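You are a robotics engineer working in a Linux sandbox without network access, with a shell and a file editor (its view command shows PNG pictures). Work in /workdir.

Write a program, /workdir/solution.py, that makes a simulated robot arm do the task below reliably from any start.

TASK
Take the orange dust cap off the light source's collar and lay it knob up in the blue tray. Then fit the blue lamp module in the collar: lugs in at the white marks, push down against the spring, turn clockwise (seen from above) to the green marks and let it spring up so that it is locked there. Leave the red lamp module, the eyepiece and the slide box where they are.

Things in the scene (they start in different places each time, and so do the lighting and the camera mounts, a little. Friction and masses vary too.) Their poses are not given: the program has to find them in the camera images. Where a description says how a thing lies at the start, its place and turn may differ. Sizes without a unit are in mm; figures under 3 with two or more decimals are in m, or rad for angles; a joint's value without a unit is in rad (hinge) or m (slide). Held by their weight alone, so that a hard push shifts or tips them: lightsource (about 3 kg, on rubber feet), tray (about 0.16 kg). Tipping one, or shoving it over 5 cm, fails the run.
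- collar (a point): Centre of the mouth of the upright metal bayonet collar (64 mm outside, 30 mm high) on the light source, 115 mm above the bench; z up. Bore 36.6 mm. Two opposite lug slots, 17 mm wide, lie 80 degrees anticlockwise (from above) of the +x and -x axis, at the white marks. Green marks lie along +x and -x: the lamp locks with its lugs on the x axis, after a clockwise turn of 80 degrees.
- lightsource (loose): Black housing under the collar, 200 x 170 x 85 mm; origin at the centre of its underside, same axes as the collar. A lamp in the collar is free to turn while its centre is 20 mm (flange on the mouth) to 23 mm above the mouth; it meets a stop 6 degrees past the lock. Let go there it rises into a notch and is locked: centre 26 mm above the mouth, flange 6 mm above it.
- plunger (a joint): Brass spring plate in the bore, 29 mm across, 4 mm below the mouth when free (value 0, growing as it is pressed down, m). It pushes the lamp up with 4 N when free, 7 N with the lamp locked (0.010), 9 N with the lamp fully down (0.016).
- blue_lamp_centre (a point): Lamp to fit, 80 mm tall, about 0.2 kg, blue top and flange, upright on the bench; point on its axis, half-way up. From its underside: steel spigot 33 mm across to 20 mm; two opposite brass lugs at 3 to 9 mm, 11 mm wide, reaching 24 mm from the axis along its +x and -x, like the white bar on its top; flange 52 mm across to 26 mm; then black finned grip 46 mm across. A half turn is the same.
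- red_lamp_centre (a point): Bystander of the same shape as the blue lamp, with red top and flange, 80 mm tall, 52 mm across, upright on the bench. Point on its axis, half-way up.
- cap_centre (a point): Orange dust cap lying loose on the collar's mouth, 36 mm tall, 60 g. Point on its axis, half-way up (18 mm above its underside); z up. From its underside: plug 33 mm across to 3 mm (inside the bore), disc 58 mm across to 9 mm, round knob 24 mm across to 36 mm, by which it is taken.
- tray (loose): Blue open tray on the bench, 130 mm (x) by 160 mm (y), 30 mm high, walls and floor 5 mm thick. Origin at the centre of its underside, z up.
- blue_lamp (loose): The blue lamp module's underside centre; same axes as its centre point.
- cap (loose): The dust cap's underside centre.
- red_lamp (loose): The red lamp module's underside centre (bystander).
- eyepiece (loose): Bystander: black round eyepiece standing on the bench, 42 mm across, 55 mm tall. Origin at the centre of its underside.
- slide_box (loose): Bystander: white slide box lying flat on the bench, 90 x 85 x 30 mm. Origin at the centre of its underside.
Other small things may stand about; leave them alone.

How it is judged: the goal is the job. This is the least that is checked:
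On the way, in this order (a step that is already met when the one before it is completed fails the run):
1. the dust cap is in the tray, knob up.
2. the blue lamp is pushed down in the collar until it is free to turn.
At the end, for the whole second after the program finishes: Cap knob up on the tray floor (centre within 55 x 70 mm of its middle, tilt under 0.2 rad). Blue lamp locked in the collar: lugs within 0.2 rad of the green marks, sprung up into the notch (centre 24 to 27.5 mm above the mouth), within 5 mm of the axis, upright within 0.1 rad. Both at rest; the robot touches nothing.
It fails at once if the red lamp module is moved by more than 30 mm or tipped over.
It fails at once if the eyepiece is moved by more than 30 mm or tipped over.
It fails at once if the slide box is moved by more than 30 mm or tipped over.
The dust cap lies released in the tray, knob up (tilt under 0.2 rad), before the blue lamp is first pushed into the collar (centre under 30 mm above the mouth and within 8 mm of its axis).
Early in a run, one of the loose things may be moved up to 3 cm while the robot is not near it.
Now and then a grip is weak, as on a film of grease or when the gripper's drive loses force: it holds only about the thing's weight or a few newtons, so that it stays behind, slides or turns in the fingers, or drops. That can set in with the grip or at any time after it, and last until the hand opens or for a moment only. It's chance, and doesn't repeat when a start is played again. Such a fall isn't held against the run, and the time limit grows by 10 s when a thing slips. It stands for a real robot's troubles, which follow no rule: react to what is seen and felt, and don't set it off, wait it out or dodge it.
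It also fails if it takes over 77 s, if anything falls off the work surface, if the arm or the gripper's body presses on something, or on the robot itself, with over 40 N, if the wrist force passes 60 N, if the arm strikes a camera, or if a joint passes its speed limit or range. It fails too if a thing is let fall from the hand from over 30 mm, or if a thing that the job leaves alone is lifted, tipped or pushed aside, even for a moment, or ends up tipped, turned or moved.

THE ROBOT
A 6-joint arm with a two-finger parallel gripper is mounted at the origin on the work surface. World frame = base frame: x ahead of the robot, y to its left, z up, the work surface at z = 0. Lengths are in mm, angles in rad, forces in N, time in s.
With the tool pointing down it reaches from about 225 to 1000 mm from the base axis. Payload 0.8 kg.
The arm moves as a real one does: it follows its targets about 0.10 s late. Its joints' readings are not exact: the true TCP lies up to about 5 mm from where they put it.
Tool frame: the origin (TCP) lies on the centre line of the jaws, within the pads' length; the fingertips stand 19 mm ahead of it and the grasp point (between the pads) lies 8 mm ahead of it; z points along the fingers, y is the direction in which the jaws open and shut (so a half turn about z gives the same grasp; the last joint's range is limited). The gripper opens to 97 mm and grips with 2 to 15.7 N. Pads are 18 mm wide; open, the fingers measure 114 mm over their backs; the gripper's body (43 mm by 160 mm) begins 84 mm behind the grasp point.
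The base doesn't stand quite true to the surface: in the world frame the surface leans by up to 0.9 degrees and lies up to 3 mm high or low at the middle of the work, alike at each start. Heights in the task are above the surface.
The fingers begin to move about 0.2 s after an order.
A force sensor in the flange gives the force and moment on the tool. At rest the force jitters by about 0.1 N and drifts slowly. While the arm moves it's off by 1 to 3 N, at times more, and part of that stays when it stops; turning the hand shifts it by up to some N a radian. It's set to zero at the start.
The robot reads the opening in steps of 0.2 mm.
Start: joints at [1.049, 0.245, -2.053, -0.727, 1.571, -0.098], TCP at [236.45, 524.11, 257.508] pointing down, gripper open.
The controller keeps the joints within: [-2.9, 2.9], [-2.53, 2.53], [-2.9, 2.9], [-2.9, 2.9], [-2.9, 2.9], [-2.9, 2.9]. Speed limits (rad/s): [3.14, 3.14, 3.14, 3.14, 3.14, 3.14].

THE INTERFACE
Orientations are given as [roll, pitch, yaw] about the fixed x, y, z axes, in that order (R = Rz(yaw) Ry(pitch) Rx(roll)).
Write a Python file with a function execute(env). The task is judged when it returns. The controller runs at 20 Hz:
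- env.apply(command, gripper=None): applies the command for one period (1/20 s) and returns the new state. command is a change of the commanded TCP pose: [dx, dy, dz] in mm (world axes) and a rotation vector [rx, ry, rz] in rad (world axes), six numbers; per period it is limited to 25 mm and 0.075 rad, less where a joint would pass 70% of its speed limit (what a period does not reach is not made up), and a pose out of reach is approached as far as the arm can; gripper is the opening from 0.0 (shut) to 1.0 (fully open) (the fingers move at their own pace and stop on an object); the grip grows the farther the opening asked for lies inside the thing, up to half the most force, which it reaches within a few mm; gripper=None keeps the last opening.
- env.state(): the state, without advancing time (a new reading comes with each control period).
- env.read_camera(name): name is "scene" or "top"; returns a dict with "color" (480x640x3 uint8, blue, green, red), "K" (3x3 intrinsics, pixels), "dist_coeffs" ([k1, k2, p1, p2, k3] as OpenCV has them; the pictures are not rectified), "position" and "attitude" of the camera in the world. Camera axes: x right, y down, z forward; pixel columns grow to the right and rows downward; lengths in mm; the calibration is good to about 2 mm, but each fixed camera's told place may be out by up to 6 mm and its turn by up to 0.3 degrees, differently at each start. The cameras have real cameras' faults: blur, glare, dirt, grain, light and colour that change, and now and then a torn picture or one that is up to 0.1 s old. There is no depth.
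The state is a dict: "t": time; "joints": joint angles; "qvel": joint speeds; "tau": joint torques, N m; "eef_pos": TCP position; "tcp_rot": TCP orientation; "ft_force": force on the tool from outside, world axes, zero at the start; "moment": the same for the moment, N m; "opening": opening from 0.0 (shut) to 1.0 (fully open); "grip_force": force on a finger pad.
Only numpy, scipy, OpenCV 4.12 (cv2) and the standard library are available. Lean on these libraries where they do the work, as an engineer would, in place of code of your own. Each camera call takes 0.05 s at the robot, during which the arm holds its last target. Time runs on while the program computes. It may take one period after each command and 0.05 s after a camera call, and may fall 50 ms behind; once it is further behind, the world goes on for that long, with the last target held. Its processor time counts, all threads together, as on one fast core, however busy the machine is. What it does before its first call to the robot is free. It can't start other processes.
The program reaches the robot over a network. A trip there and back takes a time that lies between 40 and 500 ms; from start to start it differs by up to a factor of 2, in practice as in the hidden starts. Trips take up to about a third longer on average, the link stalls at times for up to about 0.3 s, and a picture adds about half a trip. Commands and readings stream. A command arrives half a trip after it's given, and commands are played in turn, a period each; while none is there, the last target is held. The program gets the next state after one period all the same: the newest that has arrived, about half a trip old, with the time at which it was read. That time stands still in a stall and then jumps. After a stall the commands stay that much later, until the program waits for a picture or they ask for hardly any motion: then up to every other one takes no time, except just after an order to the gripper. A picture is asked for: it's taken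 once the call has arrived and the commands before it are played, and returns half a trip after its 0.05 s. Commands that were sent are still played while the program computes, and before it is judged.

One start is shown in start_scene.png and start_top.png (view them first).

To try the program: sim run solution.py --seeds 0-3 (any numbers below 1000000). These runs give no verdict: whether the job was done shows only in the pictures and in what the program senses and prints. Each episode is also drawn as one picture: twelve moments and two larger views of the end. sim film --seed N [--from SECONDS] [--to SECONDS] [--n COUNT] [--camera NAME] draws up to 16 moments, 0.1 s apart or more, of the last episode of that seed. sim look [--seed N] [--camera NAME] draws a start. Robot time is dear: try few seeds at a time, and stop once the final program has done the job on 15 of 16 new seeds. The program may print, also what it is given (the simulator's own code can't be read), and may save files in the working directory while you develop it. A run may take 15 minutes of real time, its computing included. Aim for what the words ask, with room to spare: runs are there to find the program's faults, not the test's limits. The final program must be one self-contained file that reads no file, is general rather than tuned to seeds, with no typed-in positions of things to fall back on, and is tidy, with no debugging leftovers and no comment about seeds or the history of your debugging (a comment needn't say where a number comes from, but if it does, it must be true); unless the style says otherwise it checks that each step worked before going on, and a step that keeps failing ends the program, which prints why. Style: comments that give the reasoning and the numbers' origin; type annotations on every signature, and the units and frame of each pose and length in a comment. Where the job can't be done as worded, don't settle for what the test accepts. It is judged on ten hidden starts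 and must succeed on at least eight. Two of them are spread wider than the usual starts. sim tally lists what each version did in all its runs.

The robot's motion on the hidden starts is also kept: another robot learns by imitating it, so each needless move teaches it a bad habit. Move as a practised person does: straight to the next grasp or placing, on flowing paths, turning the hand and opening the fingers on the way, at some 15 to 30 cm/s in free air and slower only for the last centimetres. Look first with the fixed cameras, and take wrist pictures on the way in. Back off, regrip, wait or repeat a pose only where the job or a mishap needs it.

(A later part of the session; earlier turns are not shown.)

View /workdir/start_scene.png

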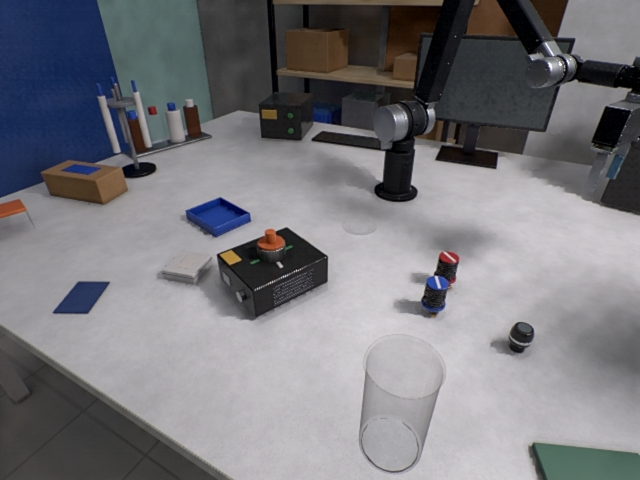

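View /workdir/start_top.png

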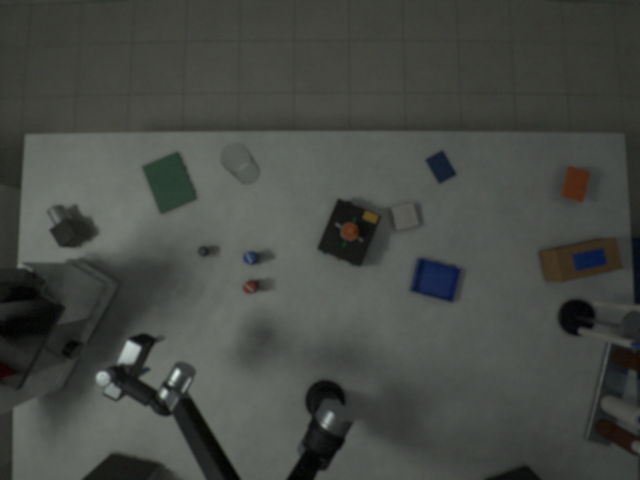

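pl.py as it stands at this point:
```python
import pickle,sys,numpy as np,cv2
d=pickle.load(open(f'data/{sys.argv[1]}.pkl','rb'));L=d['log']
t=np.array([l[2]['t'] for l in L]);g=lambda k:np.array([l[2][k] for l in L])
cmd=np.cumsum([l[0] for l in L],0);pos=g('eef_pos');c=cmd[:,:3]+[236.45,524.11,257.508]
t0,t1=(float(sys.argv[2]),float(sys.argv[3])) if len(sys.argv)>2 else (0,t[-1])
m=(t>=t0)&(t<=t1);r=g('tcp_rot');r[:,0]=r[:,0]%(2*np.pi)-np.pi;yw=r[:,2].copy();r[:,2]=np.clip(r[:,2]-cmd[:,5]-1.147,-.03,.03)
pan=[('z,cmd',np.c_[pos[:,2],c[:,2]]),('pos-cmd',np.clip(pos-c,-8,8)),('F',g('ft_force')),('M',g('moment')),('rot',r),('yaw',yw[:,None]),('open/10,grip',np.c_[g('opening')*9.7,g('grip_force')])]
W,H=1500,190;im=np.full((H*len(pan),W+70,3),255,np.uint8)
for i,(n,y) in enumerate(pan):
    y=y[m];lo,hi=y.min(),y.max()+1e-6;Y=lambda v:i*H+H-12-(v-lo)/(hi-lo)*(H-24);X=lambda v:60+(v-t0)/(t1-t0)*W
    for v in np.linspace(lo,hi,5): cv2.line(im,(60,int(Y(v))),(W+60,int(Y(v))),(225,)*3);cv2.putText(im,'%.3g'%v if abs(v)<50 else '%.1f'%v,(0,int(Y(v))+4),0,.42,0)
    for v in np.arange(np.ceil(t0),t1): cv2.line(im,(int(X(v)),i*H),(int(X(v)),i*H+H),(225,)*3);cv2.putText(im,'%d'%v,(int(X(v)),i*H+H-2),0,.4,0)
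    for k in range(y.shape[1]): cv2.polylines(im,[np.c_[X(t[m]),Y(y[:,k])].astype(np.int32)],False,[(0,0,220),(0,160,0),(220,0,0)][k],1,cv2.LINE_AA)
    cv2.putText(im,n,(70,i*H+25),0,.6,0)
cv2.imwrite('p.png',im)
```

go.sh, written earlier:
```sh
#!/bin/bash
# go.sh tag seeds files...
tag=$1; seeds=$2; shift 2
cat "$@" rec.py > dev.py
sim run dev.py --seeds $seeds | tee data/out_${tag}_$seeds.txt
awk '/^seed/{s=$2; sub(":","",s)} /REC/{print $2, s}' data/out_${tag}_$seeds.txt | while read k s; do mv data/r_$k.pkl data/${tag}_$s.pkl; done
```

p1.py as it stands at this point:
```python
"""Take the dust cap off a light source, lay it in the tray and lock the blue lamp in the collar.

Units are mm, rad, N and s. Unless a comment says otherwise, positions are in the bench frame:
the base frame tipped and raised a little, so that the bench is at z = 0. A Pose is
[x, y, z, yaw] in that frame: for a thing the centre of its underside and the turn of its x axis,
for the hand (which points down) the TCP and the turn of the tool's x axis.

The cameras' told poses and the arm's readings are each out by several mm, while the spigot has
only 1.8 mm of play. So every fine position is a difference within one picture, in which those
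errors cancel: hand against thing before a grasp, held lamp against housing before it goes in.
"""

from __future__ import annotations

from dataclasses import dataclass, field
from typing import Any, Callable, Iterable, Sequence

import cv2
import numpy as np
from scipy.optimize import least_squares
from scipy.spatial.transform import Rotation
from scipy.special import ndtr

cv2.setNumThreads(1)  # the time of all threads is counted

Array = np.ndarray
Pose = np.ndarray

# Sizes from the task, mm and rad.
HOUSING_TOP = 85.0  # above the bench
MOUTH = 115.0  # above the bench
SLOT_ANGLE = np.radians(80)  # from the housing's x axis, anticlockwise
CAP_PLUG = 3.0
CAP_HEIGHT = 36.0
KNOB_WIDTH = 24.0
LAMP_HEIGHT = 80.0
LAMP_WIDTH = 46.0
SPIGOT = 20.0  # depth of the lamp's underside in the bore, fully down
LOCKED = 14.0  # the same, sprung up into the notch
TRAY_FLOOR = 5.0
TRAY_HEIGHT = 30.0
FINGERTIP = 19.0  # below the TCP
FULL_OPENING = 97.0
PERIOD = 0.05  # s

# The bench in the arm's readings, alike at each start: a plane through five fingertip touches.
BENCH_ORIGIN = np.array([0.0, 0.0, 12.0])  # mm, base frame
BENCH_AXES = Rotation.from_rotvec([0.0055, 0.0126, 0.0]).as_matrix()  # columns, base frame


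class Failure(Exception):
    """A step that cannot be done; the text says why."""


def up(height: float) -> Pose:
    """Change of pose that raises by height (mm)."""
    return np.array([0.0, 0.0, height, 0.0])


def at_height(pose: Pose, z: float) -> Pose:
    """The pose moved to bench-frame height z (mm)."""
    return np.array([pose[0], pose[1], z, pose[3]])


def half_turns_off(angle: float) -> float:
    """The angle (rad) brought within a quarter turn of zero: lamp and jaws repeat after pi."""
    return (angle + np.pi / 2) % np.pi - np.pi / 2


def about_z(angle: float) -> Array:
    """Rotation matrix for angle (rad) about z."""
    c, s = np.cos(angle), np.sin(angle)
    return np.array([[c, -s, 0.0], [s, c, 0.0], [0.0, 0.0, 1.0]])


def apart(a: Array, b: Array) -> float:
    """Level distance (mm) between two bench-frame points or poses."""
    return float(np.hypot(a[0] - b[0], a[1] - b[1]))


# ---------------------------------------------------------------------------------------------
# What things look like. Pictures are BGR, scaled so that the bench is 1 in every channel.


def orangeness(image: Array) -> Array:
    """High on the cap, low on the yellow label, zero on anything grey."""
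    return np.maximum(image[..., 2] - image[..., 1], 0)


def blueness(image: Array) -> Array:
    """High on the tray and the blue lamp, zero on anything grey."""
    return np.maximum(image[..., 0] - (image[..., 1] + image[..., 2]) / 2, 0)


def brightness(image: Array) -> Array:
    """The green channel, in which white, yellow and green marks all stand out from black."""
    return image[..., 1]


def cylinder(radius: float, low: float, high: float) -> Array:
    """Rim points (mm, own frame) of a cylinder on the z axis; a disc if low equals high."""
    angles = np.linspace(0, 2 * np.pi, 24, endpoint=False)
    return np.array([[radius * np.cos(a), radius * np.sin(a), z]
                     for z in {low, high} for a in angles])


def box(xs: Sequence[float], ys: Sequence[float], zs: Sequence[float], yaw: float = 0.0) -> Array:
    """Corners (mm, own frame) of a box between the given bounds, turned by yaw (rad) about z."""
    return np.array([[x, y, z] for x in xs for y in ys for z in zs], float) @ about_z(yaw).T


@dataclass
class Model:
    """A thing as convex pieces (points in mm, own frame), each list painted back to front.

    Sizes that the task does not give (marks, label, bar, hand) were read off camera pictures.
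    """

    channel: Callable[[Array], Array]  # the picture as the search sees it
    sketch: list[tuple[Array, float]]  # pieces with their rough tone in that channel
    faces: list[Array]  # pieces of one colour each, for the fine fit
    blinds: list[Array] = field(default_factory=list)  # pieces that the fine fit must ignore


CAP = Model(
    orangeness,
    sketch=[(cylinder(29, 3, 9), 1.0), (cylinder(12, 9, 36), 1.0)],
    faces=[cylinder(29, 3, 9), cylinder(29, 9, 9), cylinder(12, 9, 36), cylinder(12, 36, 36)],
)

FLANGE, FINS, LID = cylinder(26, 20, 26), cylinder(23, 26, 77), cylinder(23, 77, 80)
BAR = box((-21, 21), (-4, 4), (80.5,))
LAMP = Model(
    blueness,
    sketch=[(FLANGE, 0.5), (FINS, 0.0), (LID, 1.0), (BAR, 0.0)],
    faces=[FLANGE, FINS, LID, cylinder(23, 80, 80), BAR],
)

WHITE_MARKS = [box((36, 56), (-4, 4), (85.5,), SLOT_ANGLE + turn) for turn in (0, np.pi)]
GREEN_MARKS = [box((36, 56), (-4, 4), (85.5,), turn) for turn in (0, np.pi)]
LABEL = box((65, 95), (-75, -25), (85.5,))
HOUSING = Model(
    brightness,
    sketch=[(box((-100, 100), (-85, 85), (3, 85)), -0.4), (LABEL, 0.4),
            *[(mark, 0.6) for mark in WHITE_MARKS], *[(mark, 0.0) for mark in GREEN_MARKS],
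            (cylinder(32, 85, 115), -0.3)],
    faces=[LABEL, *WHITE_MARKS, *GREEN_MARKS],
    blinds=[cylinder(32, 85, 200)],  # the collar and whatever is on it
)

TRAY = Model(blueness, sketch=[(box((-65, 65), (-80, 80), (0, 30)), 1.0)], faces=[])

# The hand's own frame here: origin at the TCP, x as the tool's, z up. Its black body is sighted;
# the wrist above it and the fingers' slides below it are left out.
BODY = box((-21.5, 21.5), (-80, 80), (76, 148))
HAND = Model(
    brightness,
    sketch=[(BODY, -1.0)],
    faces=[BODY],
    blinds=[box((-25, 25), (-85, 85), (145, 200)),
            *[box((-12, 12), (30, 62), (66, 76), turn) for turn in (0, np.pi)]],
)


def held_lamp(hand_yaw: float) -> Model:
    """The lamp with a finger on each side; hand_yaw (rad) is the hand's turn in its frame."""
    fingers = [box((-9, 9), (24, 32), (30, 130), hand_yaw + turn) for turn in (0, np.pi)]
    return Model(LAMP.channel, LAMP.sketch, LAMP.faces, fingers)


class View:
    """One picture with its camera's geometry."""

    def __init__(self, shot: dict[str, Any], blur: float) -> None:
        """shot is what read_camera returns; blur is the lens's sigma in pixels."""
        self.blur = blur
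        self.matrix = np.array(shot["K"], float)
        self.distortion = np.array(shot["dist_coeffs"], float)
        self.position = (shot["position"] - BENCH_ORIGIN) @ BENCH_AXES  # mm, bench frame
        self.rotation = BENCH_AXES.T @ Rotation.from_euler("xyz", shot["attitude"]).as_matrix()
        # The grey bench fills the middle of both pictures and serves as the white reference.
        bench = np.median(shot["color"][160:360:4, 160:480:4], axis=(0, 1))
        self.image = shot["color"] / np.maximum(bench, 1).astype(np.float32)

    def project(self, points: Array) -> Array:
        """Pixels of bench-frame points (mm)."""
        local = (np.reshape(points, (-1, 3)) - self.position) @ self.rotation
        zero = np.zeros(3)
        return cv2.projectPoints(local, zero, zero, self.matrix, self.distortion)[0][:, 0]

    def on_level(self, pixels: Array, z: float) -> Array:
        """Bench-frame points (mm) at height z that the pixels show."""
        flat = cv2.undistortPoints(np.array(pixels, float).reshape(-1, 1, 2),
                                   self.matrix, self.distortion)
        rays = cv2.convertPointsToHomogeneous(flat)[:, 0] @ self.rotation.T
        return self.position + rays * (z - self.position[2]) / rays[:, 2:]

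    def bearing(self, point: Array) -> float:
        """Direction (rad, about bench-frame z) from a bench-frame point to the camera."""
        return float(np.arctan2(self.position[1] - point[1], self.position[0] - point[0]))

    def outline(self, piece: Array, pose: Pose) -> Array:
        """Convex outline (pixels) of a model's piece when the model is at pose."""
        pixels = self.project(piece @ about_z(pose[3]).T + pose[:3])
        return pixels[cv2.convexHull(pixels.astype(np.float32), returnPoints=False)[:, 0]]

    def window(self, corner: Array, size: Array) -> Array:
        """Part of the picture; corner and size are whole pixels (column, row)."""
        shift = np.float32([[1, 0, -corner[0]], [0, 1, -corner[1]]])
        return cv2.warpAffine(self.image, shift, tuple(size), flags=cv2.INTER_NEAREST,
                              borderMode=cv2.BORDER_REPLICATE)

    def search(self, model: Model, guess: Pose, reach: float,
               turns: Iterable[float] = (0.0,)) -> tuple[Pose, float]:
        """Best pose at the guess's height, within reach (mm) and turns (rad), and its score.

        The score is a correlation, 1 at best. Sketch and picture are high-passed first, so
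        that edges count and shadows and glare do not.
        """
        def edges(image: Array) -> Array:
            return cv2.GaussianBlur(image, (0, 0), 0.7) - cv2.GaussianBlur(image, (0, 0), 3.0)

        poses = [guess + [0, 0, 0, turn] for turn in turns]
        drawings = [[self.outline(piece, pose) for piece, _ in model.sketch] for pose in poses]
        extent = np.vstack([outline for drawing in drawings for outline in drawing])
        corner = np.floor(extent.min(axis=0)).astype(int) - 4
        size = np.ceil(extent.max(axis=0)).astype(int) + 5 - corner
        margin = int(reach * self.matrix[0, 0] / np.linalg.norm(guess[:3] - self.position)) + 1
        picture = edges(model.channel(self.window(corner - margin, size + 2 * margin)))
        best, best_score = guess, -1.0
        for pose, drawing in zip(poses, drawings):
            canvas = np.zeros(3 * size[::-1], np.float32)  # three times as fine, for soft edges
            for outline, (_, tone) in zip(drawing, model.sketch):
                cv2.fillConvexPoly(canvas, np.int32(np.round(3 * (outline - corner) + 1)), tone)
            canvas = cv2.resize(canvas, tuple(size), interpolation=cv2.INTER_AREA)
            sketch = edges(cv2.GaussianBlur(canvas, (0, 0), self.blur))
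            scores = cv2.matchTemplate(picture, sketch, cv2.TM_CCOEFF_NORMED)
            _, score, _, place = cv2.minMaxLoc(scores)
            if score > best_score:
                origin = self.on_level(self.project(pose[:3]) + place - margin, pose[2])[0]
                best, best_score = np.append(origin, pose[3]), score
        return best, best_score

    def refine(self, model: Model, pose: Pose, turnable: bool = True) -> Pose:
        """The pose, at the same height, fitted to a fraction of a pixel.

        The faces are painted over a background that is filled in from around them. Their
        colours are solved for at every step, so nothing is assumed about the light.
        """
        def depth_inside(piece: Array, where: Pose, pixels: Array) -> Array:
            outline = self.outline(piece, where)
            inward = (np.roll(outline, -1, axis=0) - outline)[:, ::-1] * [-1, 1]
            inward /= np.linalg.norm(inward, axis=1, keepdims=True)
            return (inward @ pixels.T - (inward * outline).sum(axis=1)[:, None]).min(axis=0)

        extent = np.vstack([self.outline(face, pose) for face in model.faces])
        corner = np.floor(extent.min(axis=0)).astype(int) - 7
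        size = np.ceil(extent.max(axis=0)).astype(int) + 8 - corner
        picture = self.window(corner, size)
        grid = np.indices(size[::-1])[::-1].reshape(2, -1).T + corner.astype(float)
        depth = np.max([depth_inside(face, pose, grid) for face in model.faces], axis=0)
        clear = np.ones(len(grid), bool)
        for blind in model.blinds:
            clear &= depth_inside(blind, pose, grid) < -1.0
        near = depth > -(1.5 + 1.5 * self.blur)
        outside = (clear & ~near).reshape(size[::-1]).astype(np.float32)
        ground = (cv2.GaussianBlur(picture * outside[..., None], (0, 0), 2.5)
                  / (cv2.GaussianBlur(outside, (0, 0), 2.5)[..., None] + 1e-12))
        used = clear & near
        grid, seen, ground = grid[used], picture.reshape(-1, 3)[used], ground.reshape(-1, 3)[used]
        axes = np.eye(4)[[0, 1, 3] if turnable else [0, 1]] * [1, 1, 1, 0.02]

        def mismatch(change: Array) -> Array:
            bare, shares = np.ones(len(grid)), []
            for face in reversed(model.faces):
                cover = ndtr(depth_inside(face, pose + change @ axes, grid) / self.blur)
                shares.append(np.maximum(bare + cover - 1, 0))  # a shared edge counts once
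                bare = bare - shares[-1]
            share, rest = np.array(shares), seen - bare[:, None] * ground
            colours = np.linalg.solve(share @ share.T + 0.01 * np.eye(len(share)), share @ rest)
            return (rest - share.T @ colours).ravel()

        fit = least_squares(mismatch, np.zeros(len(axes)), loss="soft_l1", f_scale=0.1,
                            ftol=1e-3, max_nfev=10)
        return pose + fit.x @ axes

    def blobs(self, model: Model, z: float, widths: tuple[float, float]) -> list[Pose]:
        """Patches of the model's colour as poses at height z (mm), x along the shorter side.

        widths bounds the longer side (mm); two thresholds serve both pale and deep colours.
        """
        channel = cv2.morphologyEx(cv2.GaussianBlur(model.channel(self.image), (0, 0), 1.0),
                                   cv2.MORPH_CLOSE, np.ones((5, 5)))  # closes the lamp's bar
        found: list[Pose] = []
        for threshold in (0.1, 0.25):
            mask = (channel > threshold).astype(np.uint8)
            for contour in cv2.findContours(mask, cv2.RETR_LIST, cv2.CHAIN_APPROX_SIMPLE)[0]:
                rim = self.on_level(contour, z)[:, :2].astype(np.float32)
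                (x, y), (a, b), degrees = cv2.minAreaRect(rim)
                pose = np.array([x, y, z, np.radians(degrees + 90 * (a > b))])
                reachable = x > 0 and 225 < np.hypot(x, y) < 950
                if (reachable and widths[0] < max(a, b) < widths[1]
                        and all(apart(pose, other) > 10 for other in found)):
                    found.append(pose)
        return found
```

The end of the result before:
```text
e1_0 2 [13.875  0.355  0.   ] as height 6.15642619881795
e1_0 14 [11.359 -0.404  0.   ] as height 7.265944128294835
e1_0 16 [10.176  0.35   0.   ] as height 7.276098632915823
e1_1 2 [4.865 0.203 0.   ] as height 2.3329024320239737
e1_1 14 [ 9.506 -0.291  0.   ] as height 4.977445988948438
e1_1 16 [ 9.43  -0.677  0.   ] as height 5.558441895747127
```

```bash
cd /workdir; python3 - <<'E'
s=open('p1.py').read()
s=s.replace("(76, 148))","(82, 153))").replace("(145, 200)","(150, 200)").replace("box((-12, 12), (30, 62), (66, 76), turn)","box((-17, 17), (22, 62), (72, 82), turn)")
s=s.replace("box((-9, 9), (24, 32), (30, 130)","box((-9, 9), (22, 32), (32, 130)")
open('p1.py','w').write(s)
E
cat > p2.py <<'E'


def onto_axis(view: View, pose: Pose, axis: Array) -> Pose:
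    """The pose moved along its line of sight to where it comes nearest the vertical through axis.

    One picture cannot tell lower from nearer; knowing the axis settles the height.
    """
    ray = pose[:3] - view.position
    share = (axis[:2] - view.position[:2]) @ ray[:2] / (ray[:2] @ ray[:2])
    return np.append(view.position + share * ray, pose[3])


# ---------------------------------------------------------------------------------------------
# Motion

FAST, BRISK, SLOW = 280.0, 170.0, 70.0  # mm/s: free air, near things, the last centimetres
TURN_RATE = 1.3  # rad/s; the controller cuts off at 1.5
SENSOR_LEVER = 0.23  # m from the force sensor to a held thing's underside, from moment / force


class Arm:
    """The arm, with the hand square to the bench."""

    def __init__(self, env: Any) -> None:
        self.env = env
        self.state = env.state()
        self.fresh = True  # False while the link stalls and the state is an old one
        self.opening = FULL_OPENING  # mm, as ordered
        self.target = self.pose
        self.sent_position = np.array(self.state["eef_pos"], float)  # mm, base frame
        self.sent_attitude = Rotation.from_euler("xyz", self.state["tcp_rot"])  # base frame

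    @property
    def pose(self) -> Pose:
        """The hand's pose as read from the joints."""
        position = (self.state["eef_pos"] - BENCH_ORIGIN) @ BENCH_AXES
        return np.append(position, self.state["tcp_rot"][2])

    @property
    def load(self) -> Array:
        """Force (N) on the held thing along x, y, z and moment (N m) about z, not tared.

        The side forces come from the moments, which drift and jitter far less.
        """
        mx, my, mz = self.state["moment"]
        return np.array([-my / SENSOR_LEVER, mx / SENSOR_LEVER, self.state["ft_force"][2], mz])

    def holds(self, width: float) -> bool:
        """Whether the jaws have stopped on something about width (mm) across."""
        return abs(self.state["opening"] * FULL_OPENING - width) < 4.0

    def step(self, target: Pose) -> None:
        """Command target for one period."""
        position = BENCH_AXES @ target[:3] + BENCH_ORIGIN
        attitude = (Rotation.from_matrix(BENCH_AXES)
                    * Rotation.from_euler("xyz", [np.pi, 0.0, target[3]]))
        change = np.append(position - self.sent_position,
                           (attitude * self.sent_attitude.inv()).as_rotvec())
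        state = self.env.apply(change, self.opening / FULL_OPENING)
        self.fresh, self.state = state["t"] > self.state["t"], state
        self.target, self.sent_position, self.sent_attitude = target, position, attitude

    def hold(self, seconds: float, until: Callable[[], bool] = lambda: False) -> bool:
        """Stay put until the condition is met or the time is up; tells whether it was met."""
        for _ in range(round(seconds / PERIOD)):
            if until():
                return True
            self.step(self.target)
        return until()

    def settle(self) -> None:
        """Let the arm catch up with its target, so that a picture and a reading agree."""
        self.hold(0.8, lambda: self.fresh and np.abs(self.state["qvel"]).max() < 0.025)

    def move(self, *legs: tuple[Pose, float], stop: Callable[[], bool] = lambda: False) -> bool:
        """Follow legs of (pose, speed in mm/s) in one sweep; False if stop cut it short.

        The straight legs are averaged over 0.35 s, which rounds the corners by up to 15 mm and
        eases start and end.
        """
        poses, times = [self.target], [0.0]
        for pose, speed in legs:
            change = pose - poses[-1]
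            times.append(times[-1] + max(np.linalg.norm(change[:3]) / speed,
                                         abs(change[3]) / TURN_RATE, 1e-3))
            poses.append(pose)
        window = np.hanning(9)[1:-1]
        ticks = PERIOD * np.arange(2 - len(window), np.ceil(times[-1] / PERIOD) + len(window))
        path = np.transpose([np.convolve(np.interp(ticks, times, axis), window / window.sum(),
                                         "valid") for axis in np.transpose(poses)])
        for pose in path:
            stride = pose - self.target
            self.step(pose)
            if stop():
                for share in (0.6, 0.3):
                    self.step(self.target + share * stride)
                return False
        return True

    def grip(self, width: float) -> bool:
        """Shut the jaws on a thing width (mm) across; tells whether they stopped on it."""
        self.opening = width - 12.0  # far enough inside the thing for the full force
        self.hold(1.5, lambda: self.holds(width) and self.state["grip_force"] > 6.0)
        return self.holds(width)

    def yielding_step(self, tare: Array, push: float, speed: float, turn: float = 0.0) -> Array:
        """One period of pressing down with push (N) at up to speed (mm/s), giving way sideways.

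        The hand also turns by turn (rad). Returns the load less tare. The gains suit an arm of
        2 to 3 N/mm whose answer comes 0.25 s late; on an old reading the hand stays put.
        """
        change = np.zeros(4)
        if self.fresh:
            load = self.load - tare
            side = np.linalg.norm(load[:2])
            change[:2] = load[:2] / max(side, 1e-6) * np.clip(1.5 * (side - 0.8), 0, 8) * PERIOD
            change[2] = -np.clip(3.0 * (push - load[2]), 0, speed) * PERIOD
            change[2] += np.clip(0.7 * (load[2] - push - 2), 0, 10) * PERIOD
            change[3] = turn
        self.step(self.target + change)
        return self.load - tare

    def press(self, tare: Array, push: float, speed: float, lowest: float) -> bool:
        """Go down until the force is push (N); False if the TCP passes height lowest (mm) first."""
        firm = 0
        for _ in range(round(8.0 / PERIOD)):
            load = self.yielding_step(tare, push + 2.5, speed)
            firm = firm + self.fresh if load[2] > push else 0
            if firm >= 2 or self.pose[2] < lowest:  # one reading alone may be jitter
                break
        return firm >= 2


# ---------------------------------------------------------------------------------------------
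# The job

TRIES = 4  # for each step
CAP_GRIP = 33.0  # TCP above the cap's underside: the fingertips stay 5 mm above its disc
LAMP_GRIP = 49.0  # TCP above the lamp's underside: the fingertips stay 4 mm above its flange
CAP_JAWS, LAMP_JAWS = 50.0, 62.0  # mm of opening on the way in
CLEAR = 22.0  # mm between fingertips or load and what they pass over
HOVER = 14.0  # mm above a thing at which the hand is sighted
SEAT_FORCE = 11.0  # N; the spring gives 9 N, so more means the flange is on the mouth
HALF_TURN = np.radians(np.arange(-90, 90, 15))  # turns to try for a thing that repeats after pi


class Mishap(Exception):
    """A step went wrong in a way that another try may mend; the hand is empty."""


class Job:
    """What is known of the scene, and the steps.

    Things' poses are kept as the scene camera sees them; adding self.bias makes them targets
    for the arm.
    """

    def __init__(self, env: Any) -> None:
        self.env = env
        self.arm = Arm(env)
        self.top_shift = np.zeros(3)  # mm, makes the top camera agree with the scene camera
        self.bias: Pose = np.zeros(4)
        self.scene: View
        self.top: View
        self.housing: Pose
        self.tray: Pose
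        self.cap: Pose
        self.lamp: Pose

    # Seeing

    def look_scene(self) -> None:
        """Take a new picture with the scene camera."""
        self.scene = View(self.env.read_camera("scene"), blur=0.5)
        self.arm.state = self.env.state()

    def look_top(self) -> None:
        """Take a new picture with the top camera."""
        self.top = View(self.env.read_camera("top"), blur=1.2)
        self.top.position += self.top_shift

    def spot(self, name: str, model: Model, z: float, height: float,
             widths: tuple[float, float], turns: Iterable[float] = (0.0,)) -> Pose:
        """The best match anywhere in the top picture for a thing height tall standing at z (mm)."""
        found = [self.top.search(model, blob - up(height), 12, turns)
                 for blob in self.top.blobs(model, z + height, widths)]
        pose, score = max(found, key=lambda match: match[1], default=(None, 0.0))
        print("spot", name, sorted(round(f[1], 2) for f in found))  #D
        if score < 0.55:
            raise Mishap(f"the {name} is not to be seen")
        return pose

    def sight(self, model: Model, guess: Pose, reach: float, least: float,
              turns: Sequence[float] = (0.0,)) -> Pose | None:
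        """A thing's fine pose in the scene picture, or None if it scores under least."""
        pose, score = self.scene.search(model, guess, reach, turns)
        print("  sight", len(model.faces), len(model.blinds), round(score, 2), pose - guess)  #D
        return self.scene.refine(model, pose, len(turns) > 1) if score >= least else None

    def survey(self) -> None:
        """Find everything with both cameras."""
        self.look_top()
        self.look_scene()
        cap = self.spot("dust cap", CAP, MOUTH - CAP_PLUG, 9, (45, 110))
        self.tray = self.spot("tray", TRAY, 0, TRAY_HEIGHT, (135, 220))
        self.lamp = self.spot("blue lamp", LAMP, 0, LAMP_HEIGHT, (25, 95), HALF_TURN)
        rough, _ = self.top.search(HOUSING, at_height(cap, 0), 5, np.radians(range(0, 360, 10)))
        from_top = self.top.refine(HOUSING, rough)
        housing = self.sight(HOUSING, from_top, 25, 0.25, (-0.05, 0.0, 0.05))
        if housing is None or abs(housing[3] - from_top[3]) > 0.1:
            raise Mishap("the cameras disagree about the light source")
        shift = (housing - from_top) * [1, 1, 0, 0]
        self.top_shift += shift[:3]
        self.top.position += shift[:3]
        self.housing, self.cap = housing, at_height(housing, cap[2])
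        self.tray, self.lamp = self.tray + shift, self.lamp + shift
        self.bias = -0.75 * shift  # until the hand is sighted, trust the steeper view more
        print("survey", self.housing, self.tray, self.lamp, housing - from_top)  #D

    def sight_hand(self) -> None:
        """Take a scene picture with the arm at rest and update the bias from the hand in it."""
        self.arm.settle()
        for _ in range(2):
            self.look_scene()
            hand = self.sight(HAND, self.arm.pose - self.bias, 14, 0.2)
            if hand is not None:
                self.bias = self.arm.pose - hand
                print("bias", self.arm.state["t"], self.bias)  #D
                return

    def sight_housing(self) -> None:
        """Update the housing's pose from the scene picture: it may have been moved."""
        housing = self.sight(HOUSING, self.housing, 35, 0.25, np.linspace(-0.3, 0.3, 7))
        if housing is not None:
            print("housing", housing - self.housing)  #D
            self.housing = housing

    def clutter(self, yaw: float) -> float:
        """Darkness (0 to 1) in the top picture behind the fingers of a lamp grasp at yaw (rad)."""
        spots = np.vstack([box((-10, 0, 10), (46, 52, 58), (50,), yaw + turn)
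                           for turn in (0, np.pi)]) + self.lamp[:3]
        pixels = self.top.project(spots).astype(np.float32)[None]
        tones = cv2.remap(self.top.image, pixels, None, cv2.INTER_LINEAR)[0].min(axis=1)
        return float(1 - np.sort(tones)[:3].mean())

    def lamp_grasp_yaw(self) -> float:
        """The hand's yaw (rad) for taking the lamp.

        Best is the one that later has a finger on either side of the scene camera's view of the
        lamp over the collar. It gives way if a neighbour stands where a finger would go.
        """
        to_slots = half_turns_off(self.housing[3] + SLOT_ANGLE - self.lamp[3])
        best = self.scene.bearing(self.housing) - to_slots
        turns = np.radians(range(-50, 51, 10))
        print("clutter", np.array([self.clutter(best + t) for t in turns]))  #D
        return best + min(turns, key=lambda turn: max(self.clutter(best + turn), 0.4)
                          + 0.2 * abs(turn))

    # Steps

    def approach(self, pose: Pose, height: float, yaw: float, jaws: float) -> None:
        """Bring the open hand (jaws mm, yaw rad) over a thing height (mm) tall and sight it."""
        arm = self.arm
        arm.opening = jaws
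        hover = np.append(pose[:3], yaw) + self.bias + up(height + FINGERTIP + HOVER)
        if apart(arm.target, hover) < 20:
            arm.move((at_height(arm.target, hover[2]), BRISK), (hover, BRISK))
        else:
            level = max(MOUTH + FINGERTIP + CLEAR + 10, hover[2] + 15)
            arm.move((at_height(arm.target, max(arm.target[2], level)), FAST),
                     (at_height(hover, level), FAST), (hover, BRISK))
        self.sight_hand()

    def descend_and_grip(self, name: str, grasp: Pose, width: float) -> None:
        """Go from the hover to the hand pose grasp and shut the jaws on width (mm)."""
        arm = self.arm
        tare = arm.load
        above = at_height(grasp, arm.target[2] - HOVER / 3)
        if not arm.move((above, SLOW), (grasp, SLOW), stop=lambda: arm.load[2] - tare[2] > 7):
            raise Mishap(f"the fingers met something on the way down to the {name}")
        if not arm.grip(width):
            raise Mishap(f"the jaws did not close on the {name}")
        print("gripped", arm.state["t"], arm.pose - grasp, arm.load - tare)  #D

    def release(self, jaws: float) -> None:
        """Open the hand to jaws (mm) and wait until the fingers are clear."""
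        self.arm.opening = jaws
        self.arm.hold(1.5, lambda: self.arm.state["opening"] * FULL_OPENING > jaws - 12)

    def stow_cap(self) -> None:
        """Take the cap by its knob and set it down in the middle of the tray."""
        arm = self.arm
        yaw = self.scene.bearing(self.cap)
        self.approach(self.cap, CAP_HEIGHT, yaw, CAP_JAWS)
        cap = self.sight(CAP, self.cap, 35, 0.5)
        if cap is None:
            raise Mishap("the dust cap is not where it was")
        self.cap = cap
        self.descend_and_grip("dust cap", np.append(cap[:3], yaw) + self.bias + up(CAP_GRIP),
                              KNOB_WIDTH)
        self.look_top()
        tray, score = self.top.search(TRAY, self.tray, 40, (-0.2, 0.0, 0.2))
        print("tray", score, tray - self.tray)  #D
        if score > 0.5:
            self.tray = tray

        level = MOUTH + CLEAR + CAP_GRIP
        floor = np.append(self.tray[:3], yaw) + self.bias + up(TRAY_FLOOR + CAP_GRIP)
        # The plug leaves the bore gently: in a fast rise the hand sways sideways by some mm.
        if not arm.move((arm.target + up(5), SLOW / 2), (at_height(arm.target, level), BRISK),
                        (at_height(floor, level), FAST), (floor + up(TRAY_HEIGHT), FAST),
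                        (floor + up(4), SLOW), stop=lambda: not arm.holds(KNOB_WIDTH)):
            raise Mishap("the dust cap slipped out of the fingers")
        arm.press(arm.load, 2.0, 20, floor[2] - 6)
        print("floor", arm.state["t"], arm.pose - floor)  #D
        # The fingers take a moment to answer; both cameras have a free view of the lamp now.
        arm.opening = LAMP_JAWS
        arm.step(arm.target)
        self.look_top()
        self.release(CAP_JAWS)

    def check_cap(self) -> None:
        """Make sure from the top picture that the cap lies in the tray, knob up."""
        cap, score = self.top.search(CAP, self.tray + up(TRAY_FLOOR), 70)
        print("cap check", score, cap - self.tray, self.scene.search(CAP, cap, 10)[1])  #D

    def take_lamp(self) -> None:
        """Grip the standing lamp low on its fins."""
        self.lamp, score = self.top.search(LAMP, self.lamp, 40, HALF_TURN)
        self.approach(self.lamp, LAMP_HEIGHT, self.lamp_grasp_yaw(), LAMP_JAWS)
        lamp = self.sight(LAMP, self.lamp, 35, 0.5, HALF_TURN)
        if lamp is None:
            raise Mishap("the blue lamp is not where it was")
        print("lamp", lamp, lamp - self.lamp)  #D
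        self.lamp = lamp
        grasp = np.append(lamp[:3], self.arm.target[3]) + self.bias + up(LAMP_GRIP)
        self.descend_and_grip("blue lamp", grasp, LAMP_WIDTH)

    def fit_lamp(self) -> None:
        arm = self.arm
        self.take_lamp()
        grip = arm.pose[2] - self.lamp[2]
        twist = arm.target[3] - self.lamp[3]
        facing = self.scene.bearing(self.housing)
        yaw = facing + half_turns_off(self.housing[3] + SLOT_ANGLE + twist - facing)
        hover = np.append(self.housing[:3], yaw) + self.bias + up(MOUTH + HOVER + grip)
        level = MOUTH + CLEAR + 10 + grip
        if not arm.move((at_height(arm.target, level - 20), FAST), (at_height(hover, level), FAST),
                        (hover, SLOW), stop=lambda: not arm.holds(LAMP_WIDTH)):
            raise Mishap("the blue lamp slipped out of the fingers")
        self.sight_hand()
        self.sight_housing()
        tare = arm.load
        exp = arm.pose - self.bias - [0, 0, grip, twist]
        lamp = self.sight(held_lamp(twist), exp, 20, 0.4, HALF_TURN)
        d = self.housing - lamp
        d[2], d[3] = -HOVER + 4, half_turns_off(self.housing[3] + SLOT_ANGLE - exp[3])
        print("held", (lamp - exp)[:3] @ about_z(facing), (lamp - exp)[3], "corr", d)
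        arm.move((arm.target + d, 40))
        start = arm.target
        arm.press(tare, SEAT_FORCE, 22, MOUTH - SPIGOT + grip - 10)
        print("seat", arm.state["t"], arm.pose[2] - grip - MOUTH, arm.load - tare, (arm.pose - start)[:3] @ about_z(facing))
        end = arm.target[3] - SLOT_ANGLE - 0.03
        for i in range(100):
            load = arm.yielding_step(tare, SEAT_FORCE, 10, -min(0.055, 0.015 * (i + 1), 0.35 * (arm.target[3] - end) + 0.004))
            if arm.target[3] <= end:
                break
        arm.settle()
        print("turned", arm.state["t"], arm.pose[2] - grip - MOUTH, arm.load - tare, (arm.pose - start)[:3] @ about_z(facing))
        arm.move((at_height(arm.target, arm.pose[2] + 4), 40))
        self.release(LAMP_JAWS)
        arm.move((at_height(arm.target, MOUTH + LAMP_HEIGHT + FINGERTIP + CLEAR), BRISK))
        self.look_scene()
        lamp = self.sight(LAMP, at_height(self.housing, MOUTH - LOCKED), 20, 0.4, HALF_TURN)
        print("final", onto_axis(self.scene, lamp, self.housing) - self.housing)


def execute(env: Any) -> None:
    np.set_printoptions(precision=3, suppress=True, linewidth=200)  #D
    job = Job(env)
    job.survey()
    job.stow_cap()
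    job.check_cap()
    job.fit_lamp()
E
./go.sh a 0-3 p1.py p2.py; python3 pl.py a_1 10 21
```

View /workdir/p.png

```text
seed 0: ran (23.11 s, 0.13 s of it while the program computed)
  peaks (forces smoothed over 0.04 s; joint_speed as a share of its limit): {'wrist_N': 17.69, 'joint_speed': 0.54}
  printed:
    spot dust cap [0.52, 0.96]
    spot tray [0.92]
    spot blue lamp [0.38, 0.45, 0.45, 0.93]
      sight 5 1 0.53 [-7.853 -2.172  0.     0.   ]
    survey [585.032 -74.069   0.      5.903] [ 501.097 -382.887    0.       2.762] [598.181 225.096   0.      2.356] [-8.452 -3.737  0.     0.011]
      sight 1 3 0.64 [-1.095  1.919 -0.     0.   ]
    bias 3.4917 [7.372 2.332 0.    0.   ]
      sight 4 0 0.86 [ 0.  0. -0.  0.]
    gripped 4.8333 [ 0.545 -0.336  0.836 -0.001] [ 0.918 -1.208 -0.898 -0.002]
    tray 0.9009625911712646 [ 7.524 14.722  0.     0.   ]
    floor 7.7583 [ 0.541 -0.575  2.353 -0.001]
    cap check 0.4901546239852905 [3.718 3.62  5.    0.   ] 0.04511792212724686
    clutter [-0.028 -0.047 -0.064 -0.061 -0.056 -0.05  -0.039 -0.004  0.041  0.09   0.126]
      sight 1 3 0.47 [-0. -0.  0.  0.]
    bias 11.775 [ 9.494  2.337 -0.     0.   ]
      sight 5 0 0.72 [-0. -0.  0.  0.]
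    lamp [598.479 225.012   0.      2.476] [ 0.299 -0.084  0.    -0.142]
    gripped 13.475 [0.036 0.538 0.466 0.   ] [-0.217  0.166 -0.009  0.012]
      sight 1 3 0.67 [4.89  0.591 0.    0.   ]
    bias 16.05 [ 7.799  2.429 -0.     0.   ]
      sight 5 1 0.5 [0. 0. 0. 0.]
    housing [-0.323 -0.429  0.    -0.003]
      sight 5 2 0.79 [2.487 4.346 0.    0.   ]
    held [5.806 2.246 0.   ] 0.014455080307750556 corr [ -5.527  -6.67  -10.     -0.004]
    seat 18.15 -19.876505193780403 [-1.746  5.446 14.406 -0.067] [  1.756  -0.674 -23.877]
    turned 20.0 -20.269446904906303 [ 1.284  0.453 13.072 -0.093] [  3.346   0.727 -24.269]
      sight 5 0 0.84 [-3.573 -2.343  0.     0.   ]
    final [  0.689  -0.986 102.447   0.017]
    REC 0510113
seed 1: ran (22.62 s, 0.25 s of it while the program computed)
  peaks (forces smoothed over 0.04 s; joint_speed as a share of its limit): {'wrist_N': 13.81, 'joint_speed': 0.53}
  printed:
    spot dust cap [0.46, 0.95]
    spot tray [0.91]
    spot blue lamp [0.95]
      sight 5 1 0.66 [17.861 -6.982  0.     0.   ]
    survey [609.084 157.592   0.      6.646] [ 496.683 -349.384    0.       0.214] [513.922 331.136   0.      4.17 ] [17.319 -5.21   0.     0.001]
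      sight 1 3 0.34 [3.329 9.019 0.    0.   ]
    bias 2.8667 [-14.386  -1.981  -0.      0.   ]
      sight 4 0 0.75 [ 0.904 -1.752  0.     0.   ]
    gripped 4.2583 [ 0.864 -0.514  0.832 -0.001] [ 1.332 -2.539  1.332  0.004]
    tray 0.8904781341552734 [ -7.898 -18.57    0.      0.   ]
    floor 8.0917 [ 0.829 -0.066  1.986  0.   ]
    cap check 0.4639456272125244 [3.893 7.369 5.    0.   ] 0.13112610578536987
    clutter [ 0.005 -0.06  -0.071 -0.067 -0.06  -0.05  -0.04  -0.021  0.016  0.104  0.246]
      sight 1 3 0.29 [-5.343 -4.676 -0.     0.   ]
    bias 12.3917 [-8.55   1.883 -0.     0.   ]
      sight 5 0 0.8 [-0.    -0.     0.    -0.262]
    lamp [514.793 331.364   0.      4.043] [ 0.871  0.228  0.    -0.127]
    gripped 14.15 [0.174 0.492 0.542 0.   ] [ 0.068 -0.044 -0.348  0.002]
      sight 1 3 0.44 [4.162 7.373 0.    0.   ]
    bias 16.2083 [-14.051  -2.082  -0.      0.   ]
      sight 5 1 0.45 [ 0.97  -1.895  0.     0.   ]
    housing [0.044 0.027 0.    0.001]
      sight 5 2 0.8 [-0.888  1.719  0.    -0.262]
    held [2.166 3.68  0.   ] -0.03421368278867121 corr [ -5.48   -8.872 -10.      0.   ]
    seat 17.65 -1.7389113636070732 [ 0.916  2.192 11.328 -0.02 ] [ 3.779 -0.14  -5.739]
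    turned 19.5 -4.849172676552158 [ 0.193  0.119 13.5   -0.104] [ 5.163 -0.941 -8.849]
      sight 5 0 0.75 [-15.085  -7.679   0.      0.   ]
    final [  0.622  -2.048 112.304   0.027]
    REC 0492918
seed 2: stopped at 21.93 s: the program stopped with an error, or used up its computing time (21.93 s, 0.14 s of it while the program computed)
  peaks (forces smoothed over 0.04 s; joint_speed as a share of its limit): {'wrist_N': 15.86, 'joint_speed': 0.38}
  printed:
    Traceback (most recent call last):
      File "/workdir/dev.py", line 704, in execute
        try: _execute(r)
             ~~~~~~~~^^^
      File "/workdir/dev.py", line 689, in execute
        job.fit_lamp()
        ~~~~~~~~~~~~^^
      File "/workdir/dev.py", line 680, in fit_lamp
        print("final", onto_axis(self.scene, lamp, self.housing) - self.housing)
                       ~~~~~~~~~^^^^^^^^^^^^^^^^^^^^^^^^^^^^^^^^
      File "/workdir/dev.py", line 313, in onto_axis
        ray = pose[:3] - view.position
              ~~~~^^^^
    TypeError: 'NoneType' object is not subscriptable
    spot dust cap [0.43, 0.49, 0.94]
    spot tray [0.86]
    spot blue lamp [0.52, 0.92]
      sight 5 1 0.45 [4.606 8.445 0.    0.   ]
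    survey [590.075 -34.987   0.      5.954] [ 532.725 -231.795    0.       3.017] [627.651 344.937   0.      3.171] [ 2.502  9.977  0.    -0.007]
      sight 1 3 0.42 [11.775  7.041  0.     0.   ]
    bias 3.6 [-11.074 -14.707   0.      0.   ]
      sight 4 0 0.85 [0. 0. 0. 0.]
    gripped 5.0 [ 0.324  0.275  0.568 -0.   ] [ 0.098 -0.367 -0.77   0.007]
    tray 0.8023980855941772 [ 0.057 -3.823  0.     0.   ]
    floor 7.8083 [ 0.515 -0.603  0.478 -0.001]
    cap check 0.43343111872673035 [0. 0. 5. 0.] 0.1366567462682724
    clutter [-0.123 -0.106 -0.035  0.127  0.339  0.445  0.452  0.453  0.427  0.367  0.212]
      sight 1 3 0.29 [-2.235 -7.154 -0.     0.   ]
    bias 11.9417 [-1.133 -1.966  0.     0.   ]
      sight 5 0 0.67 [-0.738 -9.55   0.     0.   ]
    lamp [636.701 366.614   0.      3.153] [ 1.966 -8.736  0.    -0.018]
    gripped 13.75 [0.073 0.882 0.574 0.001] [ 0.091 -0.141 -0.671 -0.006]
      sight 1 3 0.42 [ 9.77  10.866  0.     0.   ]
    bias 16.5 [-10.154 -13.677   0.      0.   ]
      sight 5 1 0.38 [ 1.135 -2.169  0.     0.   ]
    housing [-0.032 -0.023  0.     0.002]
      sight 5 2 0.74 [-3.689 -2.168  0.     0.   ]
    held [0.366 0.687 0.   ] -0.025116966877138047 corr [ -9.053 -13.739 -10.      0.001]
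    seat 18.1 -2.652185266651088 [ 0.386  3.746 12.873 -0.049] [ 3.534 -2.034 -6.652]
    turned 20.1083 -4.986661229774427 [-1.721 -1.039 11.556  0.082] [ 2.654 -3.529 -8.987]
      sight 5 0 0.31 [32.199  0.897  0.     0.524]
    REC 0504425
seed 3: ran (23.3 s, 0.19 s of it while the program computed)
  peaks (forces smoothed over 0.04 s; joint_speed as a share of its limit): {'wrist_N': 13.8, 'joint_speed': 0.35}
  printed:
    spot dust cap [0.48, 0.51, 0.95]
    spot tray [0.88]
    spot blue lamp [0.57, 0.88]
      sight 5 1 0.62 [4.891 8.862 0.    0.   ]
    survey [567.189 -74.976   0.      0.069] [ 558.847 -371.707    0.       2.746] [607.193 351.047   0.      2.524] [6.522 8.557 0.    0.006]
      sight 1 3 0.46 [4.169 2.557 0.    0.   ]
    bias 3.475 [-8.041 -8.228 -0.     0.   ]
      sight 4 0 0.91 [0. 0. 0. 0.]
    gripped 4.8333 [ 0.336 -0.521  0.678 -0.001] [ 0.003 -0.009  0.676  0.012]
    tray 0.873137891292572 [-18.902  -0.217   0.      0.   ]
    floor 7.95 [ 0.954 -0.105  1.212 -0.   ]
    cap check 0.49811500310897827 [0. 0. 5. 0.] 0.0
    clutter [-0.093 -0.087 -0.085 -0.085 -0.082 -0.043  0.098  0.299  0.38   0.399  0.408]
      sight 1 3 0.43 [-5.402 -8.09   0.     0.   ]
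    bias 12.425 [-3.367 -0.793 -0.     0.   ]
      sight 5 0 0.66 [ 1.87  -3.576  0.     0.262]
    lamp [610.353 347.372   0.      2.715] [ 3.161 -3.675  0.     0.191]
    gripped 14.1667 [0.222 0.528 0.592 0.   ] [ 0.082  0.117 -0.072 -0.004]
      sight 1 3 0.4 [6.197 9.038 0.    0.   ]
    bias 17.2 [-7.308 -6.163 -0.     0.   ]
      sight 5 1 0.52 [0. 0. 0. 0.]
    housing [-0.025 -0.045  0.    -0.   ]
      sight 5 2 0.76 [ 6.697  6.746  0.    -0.262]
    held [10.226  1.262  0.   ] -0.16044395943433187 corr [-11.948 -12.941 -10.     -0.001]
    seat 18.5083 3.2535741081814535 [ 0.527  1.47  12.616 -0.026] [ 2.795 -2.343 -0.746]
    turned 20.2583 2.0765665755311034 [ 0.532 -1.239 15.45   0.012] [ 2.056 -3.979 -1.923]
      sight 5 0 0.52 [-9.995 -0.506  0.     0.   ]
    final [ -1.27    1.983 102.577  -0.008]
    REC 0517466
seed 0 drawn, picture: /workdir/pics/film_13_0.png
seed 1 drawn, picture: /workdir/pics/film_13_1.png
seed 2 drawn, picture: /workdir/pics/film_13_2.png
seed 3 drawn, picture: /workdir/pics/film_13_3.png
4 run
```

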